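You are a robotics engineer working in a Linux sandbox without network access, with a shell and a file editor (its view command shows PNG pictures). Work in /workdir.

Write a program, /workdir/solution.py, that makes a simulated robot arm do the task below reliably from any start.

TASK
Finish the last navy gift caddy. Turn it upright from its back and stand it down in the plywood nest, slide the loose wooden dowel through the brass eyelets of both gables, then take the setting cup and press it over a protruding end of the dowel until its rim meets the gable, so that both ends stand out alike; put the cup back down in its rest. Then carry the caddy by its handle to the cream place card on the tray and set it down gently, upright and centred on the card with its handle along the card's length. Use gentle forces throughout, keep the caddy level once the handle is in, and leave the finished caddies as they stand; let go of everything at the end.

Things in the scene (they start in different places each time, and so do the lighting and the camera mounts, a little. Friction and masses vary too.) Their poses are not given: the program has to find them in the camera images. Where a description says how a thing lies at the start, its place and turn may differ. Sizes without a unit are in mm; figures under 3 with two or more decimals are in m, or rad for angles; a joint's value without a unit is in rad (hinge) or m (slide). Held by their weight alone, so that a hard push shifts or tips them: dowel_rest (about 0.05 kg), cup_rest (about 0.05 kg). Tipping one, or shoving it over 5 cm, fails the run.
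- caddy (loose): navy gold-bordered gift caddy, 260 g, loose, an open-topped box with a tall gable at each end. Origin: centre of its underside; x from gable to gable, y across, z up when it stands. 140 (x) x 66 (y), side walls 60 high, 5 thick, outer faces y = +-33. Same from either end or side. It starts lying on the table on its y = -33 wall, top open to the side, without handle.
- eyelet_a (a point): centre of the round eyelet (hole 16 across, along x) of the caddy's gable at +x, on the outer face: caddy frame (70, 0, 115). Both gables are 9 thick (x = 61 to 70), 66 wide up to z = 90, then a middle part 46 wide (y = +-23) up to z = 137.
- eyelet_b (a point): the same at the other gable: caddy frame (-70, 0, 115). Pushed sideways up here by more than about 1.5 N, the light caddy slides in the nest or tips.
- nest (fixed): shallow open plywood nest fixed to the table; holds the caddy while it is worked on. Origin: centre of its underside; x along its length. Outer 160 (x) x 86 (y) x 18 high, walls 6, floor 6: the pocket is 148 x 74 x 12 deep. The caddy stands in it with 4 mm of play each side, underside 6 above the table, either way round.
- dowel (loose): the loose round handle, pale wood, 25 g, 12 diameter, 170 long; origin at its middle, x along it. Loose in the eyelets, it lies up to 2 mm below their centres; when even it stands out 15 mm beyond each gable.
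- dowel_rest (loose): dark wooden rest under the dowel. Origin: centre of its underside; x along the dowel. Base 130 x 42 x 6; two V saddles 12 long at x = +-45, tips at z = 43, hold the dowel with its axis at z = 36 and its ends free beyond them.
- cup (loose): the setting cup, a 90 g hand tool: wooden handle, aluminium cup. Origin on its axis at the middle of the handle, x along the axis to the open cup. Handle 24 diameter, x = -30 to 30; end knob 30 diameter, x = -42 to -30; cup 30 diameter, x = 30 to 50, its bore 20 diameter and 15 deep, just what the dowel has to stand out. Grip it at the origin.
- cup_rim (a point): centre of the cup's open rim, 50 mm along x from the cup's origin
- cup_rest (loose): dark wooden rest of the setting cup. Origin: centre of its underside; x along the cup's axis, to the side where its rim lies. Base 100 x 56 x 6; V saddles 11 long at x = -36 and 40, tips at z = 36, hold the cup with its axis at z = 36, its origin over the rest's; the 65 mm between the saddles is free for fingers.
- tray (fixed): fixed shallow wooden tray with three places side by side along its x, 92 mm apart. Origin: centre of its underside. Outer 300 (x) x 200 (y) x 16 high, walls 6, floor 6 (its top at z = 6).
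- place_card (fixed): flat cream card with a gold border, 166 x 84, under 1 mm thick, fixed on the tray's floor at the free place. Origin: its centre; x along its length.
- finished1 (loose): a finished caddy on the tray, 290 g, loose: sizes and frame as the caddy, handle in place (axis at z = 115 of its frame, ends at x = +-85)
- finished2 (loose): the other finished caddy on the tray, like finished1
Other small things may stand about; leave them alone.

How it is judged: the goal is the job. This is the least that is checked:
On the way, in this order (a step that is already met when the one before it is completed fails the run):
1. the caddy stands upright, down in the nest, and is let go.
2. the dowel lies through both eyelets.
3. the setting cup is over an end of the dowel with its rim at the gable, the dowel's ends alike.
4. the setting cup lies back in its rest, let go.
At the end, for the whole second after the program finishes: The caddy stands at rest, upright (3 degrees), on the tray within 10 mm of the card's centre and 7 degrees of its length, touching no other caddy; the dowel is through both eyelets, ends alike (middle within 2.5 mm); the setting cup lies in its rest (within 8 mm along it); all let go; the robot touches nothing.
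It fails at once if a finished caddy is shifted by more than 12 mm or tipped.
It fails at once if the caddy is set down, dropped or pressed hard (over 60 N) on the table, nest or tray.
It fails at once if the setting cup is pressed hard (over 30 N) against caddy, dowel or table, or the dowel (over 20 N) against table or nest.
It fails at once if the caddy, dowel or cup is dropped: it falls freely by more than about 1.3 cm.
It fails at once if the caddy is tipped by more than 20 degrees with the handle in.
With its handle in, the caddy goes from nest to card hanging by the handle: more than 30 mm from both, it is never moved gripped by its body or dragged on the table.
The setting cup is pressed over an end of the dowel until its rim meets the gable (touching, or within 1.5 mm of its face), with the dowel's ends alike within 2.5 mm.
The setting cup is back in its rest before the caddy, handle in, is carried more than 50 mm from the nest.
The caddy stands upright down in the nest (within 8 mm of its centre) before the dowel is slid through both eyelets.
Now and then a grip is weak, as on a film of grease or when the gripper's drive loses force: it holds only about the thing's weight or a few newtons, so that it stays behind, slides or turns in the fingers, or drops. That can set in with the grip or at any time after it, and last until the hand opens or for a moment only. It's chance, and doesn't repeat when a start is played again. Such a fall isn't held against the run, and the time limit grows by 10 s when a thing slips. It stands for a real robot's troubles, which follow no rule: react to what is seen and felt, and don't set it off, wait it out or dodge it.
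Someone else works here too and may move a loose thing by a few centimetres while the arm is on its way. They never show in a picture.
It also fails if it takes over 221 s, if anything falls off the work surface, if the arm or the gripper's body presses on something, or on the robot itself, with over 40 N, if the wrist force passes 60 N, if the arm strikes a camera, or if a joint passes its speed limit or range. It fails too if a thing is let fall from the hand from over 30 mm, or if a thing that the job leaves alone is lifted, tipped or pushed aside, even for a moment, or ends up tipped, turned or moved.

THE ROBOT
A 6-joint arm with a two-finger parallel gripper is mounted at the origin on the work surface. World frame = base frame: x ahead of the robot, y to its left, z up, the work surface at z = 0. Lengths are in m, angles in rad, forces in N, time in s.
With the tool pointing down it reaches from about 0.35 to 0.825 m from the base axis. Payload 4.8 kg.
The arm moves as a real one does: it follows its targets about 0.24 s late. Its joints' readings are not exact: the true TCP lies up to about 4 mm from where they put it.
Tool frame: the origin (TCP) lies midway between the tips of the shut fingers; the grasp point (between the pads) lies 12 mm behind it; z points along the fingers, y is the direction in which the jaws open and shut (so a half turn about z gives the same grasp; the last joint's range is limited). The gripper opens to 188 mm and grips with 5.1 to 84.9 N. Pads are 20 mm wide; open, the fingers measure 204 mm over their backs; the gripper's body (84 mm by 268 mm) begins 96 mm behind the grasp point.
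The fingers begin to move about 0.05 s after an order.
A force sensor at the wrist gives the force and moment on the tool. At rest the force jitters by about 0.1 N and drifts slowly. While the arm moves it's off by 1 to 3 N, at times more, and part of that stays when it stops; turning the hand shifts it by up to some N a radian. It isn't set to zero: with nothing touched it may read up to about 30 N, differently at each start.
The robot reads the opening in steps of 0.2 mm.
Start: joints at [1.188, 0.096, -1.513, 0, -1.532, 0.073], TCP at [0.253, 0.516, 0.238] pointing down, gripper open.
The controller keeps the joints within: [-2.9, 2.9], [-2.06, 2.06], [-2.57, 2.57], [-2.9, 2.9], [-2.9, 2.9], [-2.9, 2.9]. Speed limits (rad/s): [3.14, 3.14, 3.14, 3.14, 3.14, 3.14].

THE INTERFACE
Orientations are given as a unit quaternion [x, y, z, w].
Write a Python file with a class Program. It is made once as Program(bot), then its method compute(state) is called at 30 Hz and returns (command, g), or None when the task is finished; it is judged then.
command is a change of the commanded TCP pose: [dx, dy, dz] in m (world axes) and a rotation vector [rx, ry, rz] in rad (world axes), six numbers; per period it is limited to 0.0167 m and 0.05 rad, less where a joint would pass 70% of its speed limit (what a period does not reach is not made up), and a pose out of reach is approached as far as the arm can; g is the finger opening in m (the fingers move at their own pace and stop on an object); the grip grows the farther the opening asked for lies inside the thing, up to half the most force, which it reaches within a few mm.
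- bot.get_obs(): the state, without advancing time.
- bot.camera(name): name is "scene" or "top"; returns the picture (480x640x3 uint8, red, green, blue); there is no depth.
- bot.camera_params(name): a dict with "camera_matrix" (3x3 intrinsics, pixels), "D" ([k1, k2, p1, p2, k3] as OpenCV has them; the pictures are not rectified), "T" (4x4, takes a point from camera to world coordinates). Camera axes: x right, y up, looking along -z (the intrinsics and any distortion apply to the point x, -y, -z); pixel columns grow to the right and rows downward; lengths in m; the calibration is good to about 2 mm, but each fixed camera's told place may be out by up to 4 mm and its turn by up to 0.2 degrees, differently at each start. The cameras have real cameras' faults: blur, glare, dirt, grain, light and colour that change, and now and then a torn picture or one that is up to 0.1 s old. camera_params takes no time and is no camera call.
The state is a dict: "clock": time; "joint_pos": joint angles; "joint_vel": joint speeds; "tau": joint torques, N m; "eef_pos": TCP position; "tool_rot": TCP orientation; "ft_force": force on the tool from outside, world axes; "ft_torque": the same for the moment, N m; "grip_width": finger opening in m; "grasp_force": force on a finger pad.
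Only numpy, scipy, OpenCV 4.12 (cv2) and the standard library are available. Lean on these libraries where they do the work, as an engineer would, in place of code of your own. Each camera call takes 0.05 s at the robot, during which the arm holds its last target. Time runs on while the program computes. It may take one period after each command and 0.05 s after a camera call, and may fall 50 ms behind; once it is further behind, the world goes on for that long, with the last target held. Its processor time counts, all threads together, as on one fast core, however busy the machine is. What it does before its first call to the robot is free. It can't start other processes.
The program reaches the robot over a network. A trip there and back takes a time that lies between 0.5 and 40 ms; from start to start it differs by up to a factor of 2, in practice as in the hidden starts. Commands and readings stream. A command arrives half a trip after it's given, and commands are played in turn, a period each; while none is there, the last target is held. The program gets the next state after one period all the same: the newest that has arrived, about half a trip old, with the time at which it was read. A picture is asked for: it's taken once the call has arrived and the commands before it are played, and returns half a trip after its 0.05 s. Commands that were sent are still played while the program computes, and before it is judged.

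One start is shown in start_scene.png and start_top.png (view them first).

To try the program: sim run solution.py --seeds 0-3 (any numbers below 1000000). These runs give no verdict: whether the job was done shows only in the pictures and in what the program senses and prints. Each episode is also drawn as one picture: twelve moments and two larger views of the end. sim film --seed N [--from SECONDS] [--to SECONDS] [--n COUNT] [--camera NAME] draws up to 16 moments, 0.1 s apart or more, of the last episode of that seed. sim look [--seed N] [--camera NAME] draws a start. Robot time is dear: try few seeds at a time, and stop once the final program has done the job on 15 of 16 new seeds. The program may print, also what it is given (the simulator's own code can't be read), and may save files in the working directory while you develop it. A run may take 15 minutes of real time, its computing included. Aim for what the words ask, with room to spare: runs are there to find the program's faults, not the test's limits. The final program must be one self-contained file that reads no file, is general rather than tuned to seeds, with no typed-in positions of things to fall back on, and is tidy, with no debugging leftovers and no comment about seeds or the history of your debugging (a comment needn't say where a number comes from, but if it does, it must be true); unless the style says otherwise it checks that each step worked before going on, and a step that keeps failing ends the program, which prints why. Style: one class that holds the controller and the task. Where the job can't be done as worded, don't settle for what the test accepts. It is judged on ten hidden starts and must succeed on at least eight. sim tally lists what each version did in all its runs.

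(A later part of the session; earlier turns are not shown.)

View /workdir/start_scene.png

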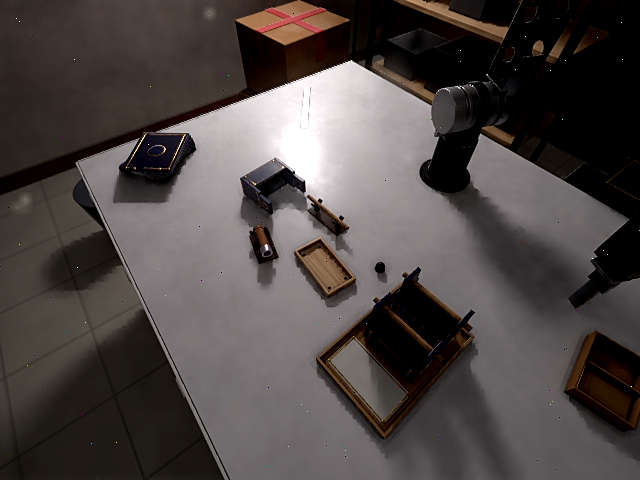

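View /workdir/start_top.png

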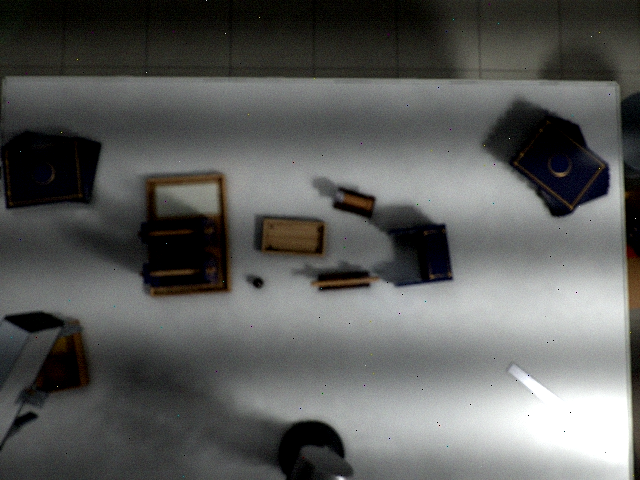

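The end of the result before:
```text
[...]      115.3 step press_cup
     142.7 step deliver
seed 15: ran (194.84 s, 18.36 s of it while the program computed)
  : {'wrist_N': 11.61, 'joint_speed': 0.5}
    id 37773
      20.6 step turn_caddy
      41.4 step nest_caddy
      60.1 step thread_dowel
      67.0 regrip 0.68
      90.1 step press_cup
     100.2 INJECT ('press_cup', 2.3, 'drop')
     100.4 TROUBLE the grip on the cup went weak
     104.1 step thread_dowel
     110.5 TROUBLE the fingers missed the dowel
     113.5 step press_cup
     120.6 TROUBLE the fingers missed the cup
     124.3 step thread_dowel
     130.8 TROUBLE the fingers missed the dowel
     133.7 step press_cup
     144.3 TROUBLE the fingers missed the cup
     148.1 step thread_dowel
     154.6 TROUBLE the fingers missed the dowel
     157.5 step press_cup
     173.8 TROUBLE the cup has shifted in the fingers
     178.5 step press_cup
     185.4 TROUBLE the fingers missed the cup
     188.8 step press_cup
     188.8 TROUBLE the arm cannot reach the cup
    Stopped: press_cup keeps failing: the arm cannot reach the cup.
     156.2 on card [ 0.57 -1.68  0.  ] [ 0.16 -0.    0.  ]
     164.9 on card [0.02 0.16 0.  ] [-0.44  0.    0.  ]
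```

```bash
cd /workdir; (awk '/^seed 13:/,/^seed 14:/' dev/log_12-15.txt | sed -n 26,62p;  awk '/^seed 14:/,/^seed 15:/' dev/log_12-15.txt | sed -n 22,42p; awk '/^seed 15:/,0' dev/log_12-15.txt | sed -n 34,200p) | cut -c1-330; python3 dev/ld.py 39313 pic 64.7 85 103; cp dev/p.png dev/p2.png;python3 dev/ld.py 37773 pic 104.1 113.5 178.5
```

View /workdir/dev/p2.png

View /workdir/dev/p.png

```text
      61.1 TROUBLE the caddy slipped out of the fingers
      64.7 caddy [(0.15, [544.0, -158.0, 84.0], 0), (0.08, [522.0, -334.0, 0.0], 0), (0.41, [504.0, -187.0, 33.0], 90), (0.87, [525.0, -162.0, 0.0], 0), (0.84, [526.0, -159.0, 3.0], 0), (0.83, [524.0, -163.0, -1.0], 0), (0.83, [525.0, -162.0, -0.0], 1), (0.83, [526.0, -159.0, 3.0], 0), (0.83, [526.0, -159.0, 3.0], 0)]
      64.7 caddy off [ 16.28  23.14 -83.44   1.98  -3.3  126.59]
      64.7 rod dowel [(0.36, [479.0, -40.0, 36.0])]
      64.7 rod cup [(0.66, [640.0, -129.0, 36.0])]
      64.7 dowel offset [130.59   1.06 -77.  ] cup [-0.37  0.   36.  ]
      64.7 step nest_caddy
      64.7 way 0.0 [0.57 0.02]
      69.8 confirm caddy 0.74 0.74 [0.23 0.34] -0.02
      81.1 seat [ 1.06 -0.51 21.34 -0.1  -2.85  0.17]
      81.1 TROUBLE the caddy did not reach the nest's floor
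      85.0 caddy [(0.31, [596.0, 81.0, 27.0], 0), (0.05, [530.0, -161.0, 0.0], 0), (0.2, [625.0, 84.0, 33.0], 90), (0.29, [595.0, 80.0, 0.0], 0), (0.57, [580.0, 79.0, 19.0], 13), (0.57, [580.0, 79.0, 20.0], 13), (0.26, [604.0, 92.0, 27.0], 10), (0.57, [580.0, 79.0, 20.0], 13), (0.57, [580.0, 79.0, 19.0], 13)]
      85.0 caddy off [ -5.45   2.48  -7.69 216.33  77.23  -8.22]
      85.0 rod dowel [(0.43, [490.0, -21.0, 36.0])]
      85.0 rod cup [(0.64, [640.0, -129.0, 36.0])]
      85.0 dowel offset [-117.18   68.   -120.22] cup [-0.34  0.   36.  ]
      85.0 step nest_caddy
      85.0 way 0.0 [0.58 0.08]
      99.7 seat [ 1.35 -0.36 21.65 -0.84 -3.12  1.03]
      99.7 TROUBLE the caddy did not reach the nest's floor
     103.5 caddy [(0.31, [595.0, 80.0, 28.0], 0), (0.63, [580.0, 78.0, 20.0], 13), (0.19, [625.0, 79.0, 33.0], 90), (0.28, [590.0, 78.0, 0.0], 0), (0.6, [579.0, 77.0, 19.0], 13), (0.6, [579.0, 77.0, 19.0], 13), (0.6, [579.0, 77.0, 19.0], 13), (0.6, [579.0, 77.0, 20.0], 13), (0.6, [579.0, 77.0, 19.0], 13)]
     103.5 caddy off [ -6.7    3.24  -8.   216.98  75.95 -13.98]
     103.5 rod dowel [(0.39, [492.0, -19.0, 36.0])]
     103.5 rod cup [(0.62, [640.0, -129.0, 36.0])]
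     103.5 dowel offset [-113.62   66.28 -119.57] cup [-0.47  0.   36.  ]
     103.5 step nest_caddy
     103.5 way 0.0 [0.58 0.08]
     118.5 seat [ 1.36 -0.51 21.58 -0.91 -3.08  0.97]
     118.5 TROUBLE the caddy did not reach the nest's floor
     122.3 caddy [(0.29, [595.0, 78.0, 28.0], 0), (0.61, [580.0, 79.0, 20.0], 13), (0.2, [626.0, 85.0, 33.0], 90), (0.28, [597.0, 81.0, 0.0], 0), (0.58, [580.0, 80.0, 20.0], 13), (0.57, [580.0, 80.0, 20.0], 13), (0.58, [580.0, 80.0, 20.0], 13), (0.58, [580.0, 80.0, 20.0], 13), (0.58, [580.0, 80.0, 20.0], 13)]
     122.3 caddy off [ -4.97   2.94  -7.92 217.08  75.52 -17.3 ]
     122.3 rod dowel [(0.38, [489.0, -23.0, 36.0])]
     122.3 rod cup [(0.63, [640.0, -129.0, 36.0])]
     122.3 dowel offset [-119.9    67.95 -120.43] cup [-0.39  0.   36.  ]
     122.3 step nest_caddy
     122.3 way 0.0 [0.58 0.08]
     137.1 seat [ 1.51 -0.75 21.44 -1.25 -3.56  0.85]
      63.8 dowel offset [-62.39 118.28 -83.  ] cup [ 0.13  0.   36.  ]
      63.8 step thread_dowel
      67.4 confirm dowel 0.7 0.7 [ 0.65 -0.42] 0.32
      73.2 INJECT ('thread_dowel', 2.6, 'drop')
      73.3 TROUBLE the grip on the dowel went weak
      76.8 caddy [(0.54, [573.0, 71.0, 6.0], 0)]
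      76.8 caddy off [-0.03  0.5   0.    0.    0.   13.21]
      76.8 rod dowel [(-0.04, [573.0, 78.0, 119.0]), (0.51, [605.0, -97.0, 6.0]), (0.51, [605.0, -97.0, 6.0]), (0.39, [602.0, -51.0, 6.0]), (0.4, [608.0, -141.0, 6.0]), (0.06, [538.0, 67.0, 19.0]), (0.28, [600.0, -24.0, 6.0])]
      76.8 rod cup [(0.58, [678.0, -207.0, 36.0])]
      76.8 dowel offset [-170.65  -16.63 -113.  ] cup [ 0.05  0.   36.  ]
      76.8 step thread_dowel
      89.5 in hand [  3.05  -0.36  19.25   0.   215.01  -0.  ]
      94.3 high 1.29 2.1
      98.8 high 1.97 0.7
     105.8 push True [22.72  0.06]
     112.1 push True [24.94  0.05]
     115.3 caddy [(0.49, [573.0, 71.0, 6.0], 0)]
     115.3 caddy off [ 0.05  0.45  0.    0.    0.   14.84]
     115.3 rod dowel [(0.56, [574.0, 67.0, 119.0]), (0.29, [531.0, 72.0, 36.0]), (0.45, [573.0, 66.0, 117.0]), (0.33, [534.0, 43.0, 35.0]), (0.39, [571.0, 89.0, 115.0]), (0.25, [533.0, 76.0, 41.0])]
     115.3 rod cup [(0.55, [678.0, -207.0, 36.0])]
     115.3 dowel offset [-4.59  0.    0.  ] cup [ 0.06  0.   36.  ]
      90.1 dowel offset [-7.62  0.    0.  ] cup [ 0.02  0.   36.  ]
      90.1 step press_cup
      94.6 confirm cup 0.65 0.58 [0.13 0.62] 0.27
     100.2 INJECT ('press_cup', 2.3, 'drop')
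     100.4 TROUBLE the grip on the cup went weak
     104.1 caddy [(0.5, [522.0, 37.0, 6.0], 0)]
     104.1 caddy off [ 0.44 -0.94  0.    0.    0.   -6.54]
     104.1 rod dowel [(0.42, [519.0, 6.0, 119.0])]
     104.1 rod cup [(0.44, [470.0, -113.0, 46.0]), (0.57, [468.0, -128.0, 33.0])]
     104.1 dowel offset [-31.32   0.     0.  ] cup [-22.22 205.75  32.52]
     104.1 step thread_dowel
     110.5 TROUBLE the fingers missed the dowel
     113.5 caddy [(0.56, [521.0, 37.0, 6.0], 0)]
     113.5 caddy off [-0.37 -0.26  0.    0.    0.   -0.19]
     113.5 rod dowel [(0.53, [520.0, 28.0, 119.0]), (0.45, [519.0, 6.0, 121.0]), (0.43, [521.0, 29.0, 122.0]), (0.37, [524.0, 74.0, 123.0])]
     113.5 rod cup [(0.43, [469.0, -113.0, 41.0]), (0.6, [468.0, -126.0, 33.0]), (0.26, [475.0, -74.0, 32.0])]
     113.5 dowel offset [-8.83  0.    0.  ] cup [-20.13 206.19  33.12]
     113.5 step press_cup
     120.6 TROUBLE the fingers missed the cup
     124.3 caddy [(0.49, [522.0, 37.0, 6.0], 0)]
     124.3 caddy off [ 0.41 -0.86  0.    0.    0.   -4.66]
     124.3 rod dowel [(0.45, [519.0, 5.0, 119.0])]
     124.3 rod cup [(0.23, [472.0, -108.0, 38.0]), (0.5, [469.0, -128.0, 28.0]), (0.22, [476.0, -73.0, 31.0]), (0.11, [416.0, -106.0, 10.0])]
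     124.3 dowel offset [-31.74   0.     0.  ] cup [-22.33 204.58  27.51]
     124.3 step thread_dowel
     130.8 TROUBLE the fingers missed the dowel
     133.7 caddy [(0.57, [521.0, 37.0, 6.0], 0)]
     133.7 caddy off [-0.46 -0.17  0.    0.    0.    0.37]
     133.7 rod dowel [(0.53, [520.0, 28.0, 119.0]), (0.45, [520.0, 14.0, 120.0]), (0.28, [469.0, -69.0, 25.0]), (0.43, [521.0, 29.0, 121.0]), (0.37, [524.0, 74.0, 123.0]), (0.31, [480.0, 35.0, 35.0])]
     133.7 rod cup [(0.37, [471.0, -113.0, 38.0]), (0.57, [469.0, -127.0, 33.0]), (0.24, [475.0, -74.0, 30.0]), (0.12, [415.0, -105.0, 7.0])]
     133.7 dowel offset [-8.63  0.    0.  ] cup [-21.1  204.88  33.29]
     133.7 step press_cup
     144.3 TROUBLE the fingers missed the cup
     148.1 caddy [(0.5, [522.0, 37.0, 6.0], 0)]
     148.1 caddy off [ 0.32 -0.85  0.    0.    0.   -7.72]
     148.1 rod dowel [(0.47, [519.0, 7.0, 119.0])]
     148.1 rod cup [(0.37, [472.0, -113.0, 37.0]), (0.53, [470.0, -127.0, 27.0]), (0.23, [476.0, -74.0, 31.0]), (0.1, [416.0, -107.0, 12.0]), (0.04, [655.0, -73.0, 19.0])]
     148.1 dowel offset [-29.76   0.     0.  ] cup [-21.56 203.7   26.75]
     148.1 step thread_dowel
     154.6 TROUBLE the fingers missed the dowel
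     157.5 caddy [(0.57, [521.0, 37.0, 6.0], 0)]
     157.5 caddy off [-0.29 -0.2   0.    0.    0.   -2.04]
     157.5 rod dowel [(0.54, [520.0, 28.0, 119.0]), (0.44, [519.0, 2.0, 119.0]), (0.31, [471.0, -70.0, 28.0]), (0.44, [521.0, 29.0, 121.0]), (0.37, [524.0, 74.0, 123.0]), (0.3, [480.0, 35.0, 36.0])]
     157.5 rod cup [(0.38, [472.0, -113.0, 37.0]), (0.57, [470.0, -128.0, 29.0]), (0.23, [476.0, -74.0, 30.0])]
     157.5 dowel offset [-8.62  0.    0.  ] cup [-22.23 203.63  28.68]
     157.5 step press_cup
     173.8 in hand [-17.04   1.36  -9.36]
     173.8 TROUBLE the cup has shifted in the fingers
     174.6 cup in hand [-0.01  0.    0.02  2.99 -0.   -0.97]
     178.5 caddy [(0.48, [522.0, 37.0, 6.0], 0)]
     178.5 caddy off [ 0.47 -0.9   0.    0.    0.   -7.33]
     178.5 rod dowel [(0.37, [520.0, 29.0, 119.0])]
     178.5 rod cup [(0.42, [516.0, -79.0, 45.0]), (0.49, [516.0, -77.0, 38.0])]
     178.5 dowel offset [-8.44 -0.    0.  ] cup [ 28.36 157.6   37.8 ]
     178.5 step press_cup
     185.4 TROUBLE the fingers missed the cup
     188.8 caddy [(0.52, [521.0, 37.0, 6.0], 0)]
     188.8 caddy off [-0.46 -0.21  0.    0.    0.    0.46]
     188.8 rod dowel [(0.54, [520.0, 29.0, 119.0])]
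     188.8 rod cup [(0.49, [515.0, -77.0, 38.0]), (0.5, [515.0, -84.0, 39.0]), (0.08, [417.0, -106.0, 15.0]), (0.05, [655.0, -73.0, 18.0])]
     188.8 dowel offset [-8.  0.  0.] cup [ 21.07 158.74  38.58]
     188.8 step press_cup
     188.8 TROUBLE the arm cannot reach the cup
     192.1 caddy [(0.52, [521.0, 37.0, 6.0], 0)]
     192.1 caddy off [ 0.04 -0.14  0.    0.    0.    1.81]
     192.1 rod dowel [(0.54, [520.0, 29.0, 119.0])]
     192.1 rod cup [(0.49, [515.0, -77.0, 39.0]), (0.47, [515.0, -81.0, 41.0])]
     192.1 dowel offset [-8.01 -0.    0.  ] cup [ 28.59 158.65  39.04]
    Stopped: press_cup keeps failing: the arm cannot reach the cup.
seed 12 drawn, picture: /workdir/pics/film_54_12.png
seed 13 drawn, picture: /workdir/pics/film_54_13.png
seed 14 drawn, picture: /workdir/pics/film_54_14.png
seed 15 drawn, picture: /workdir/pics/film_54_15.png
4 run
[0.0, 24.1, 28.1, 32.7, 49.7, 54.6, 64.7, 69.8, 85.0, 103.5, 122.3, 140.9, 159.7]
[0.0, 24.7, 41.4, 45.3, 60.1, 63.8, 71.5, 90.1, 94.6, 104.1, 113.5, 124.3, 133.7, 148.1, 157.5, 173.8, 174.6, 178.5, 188.8, 192.1]
```

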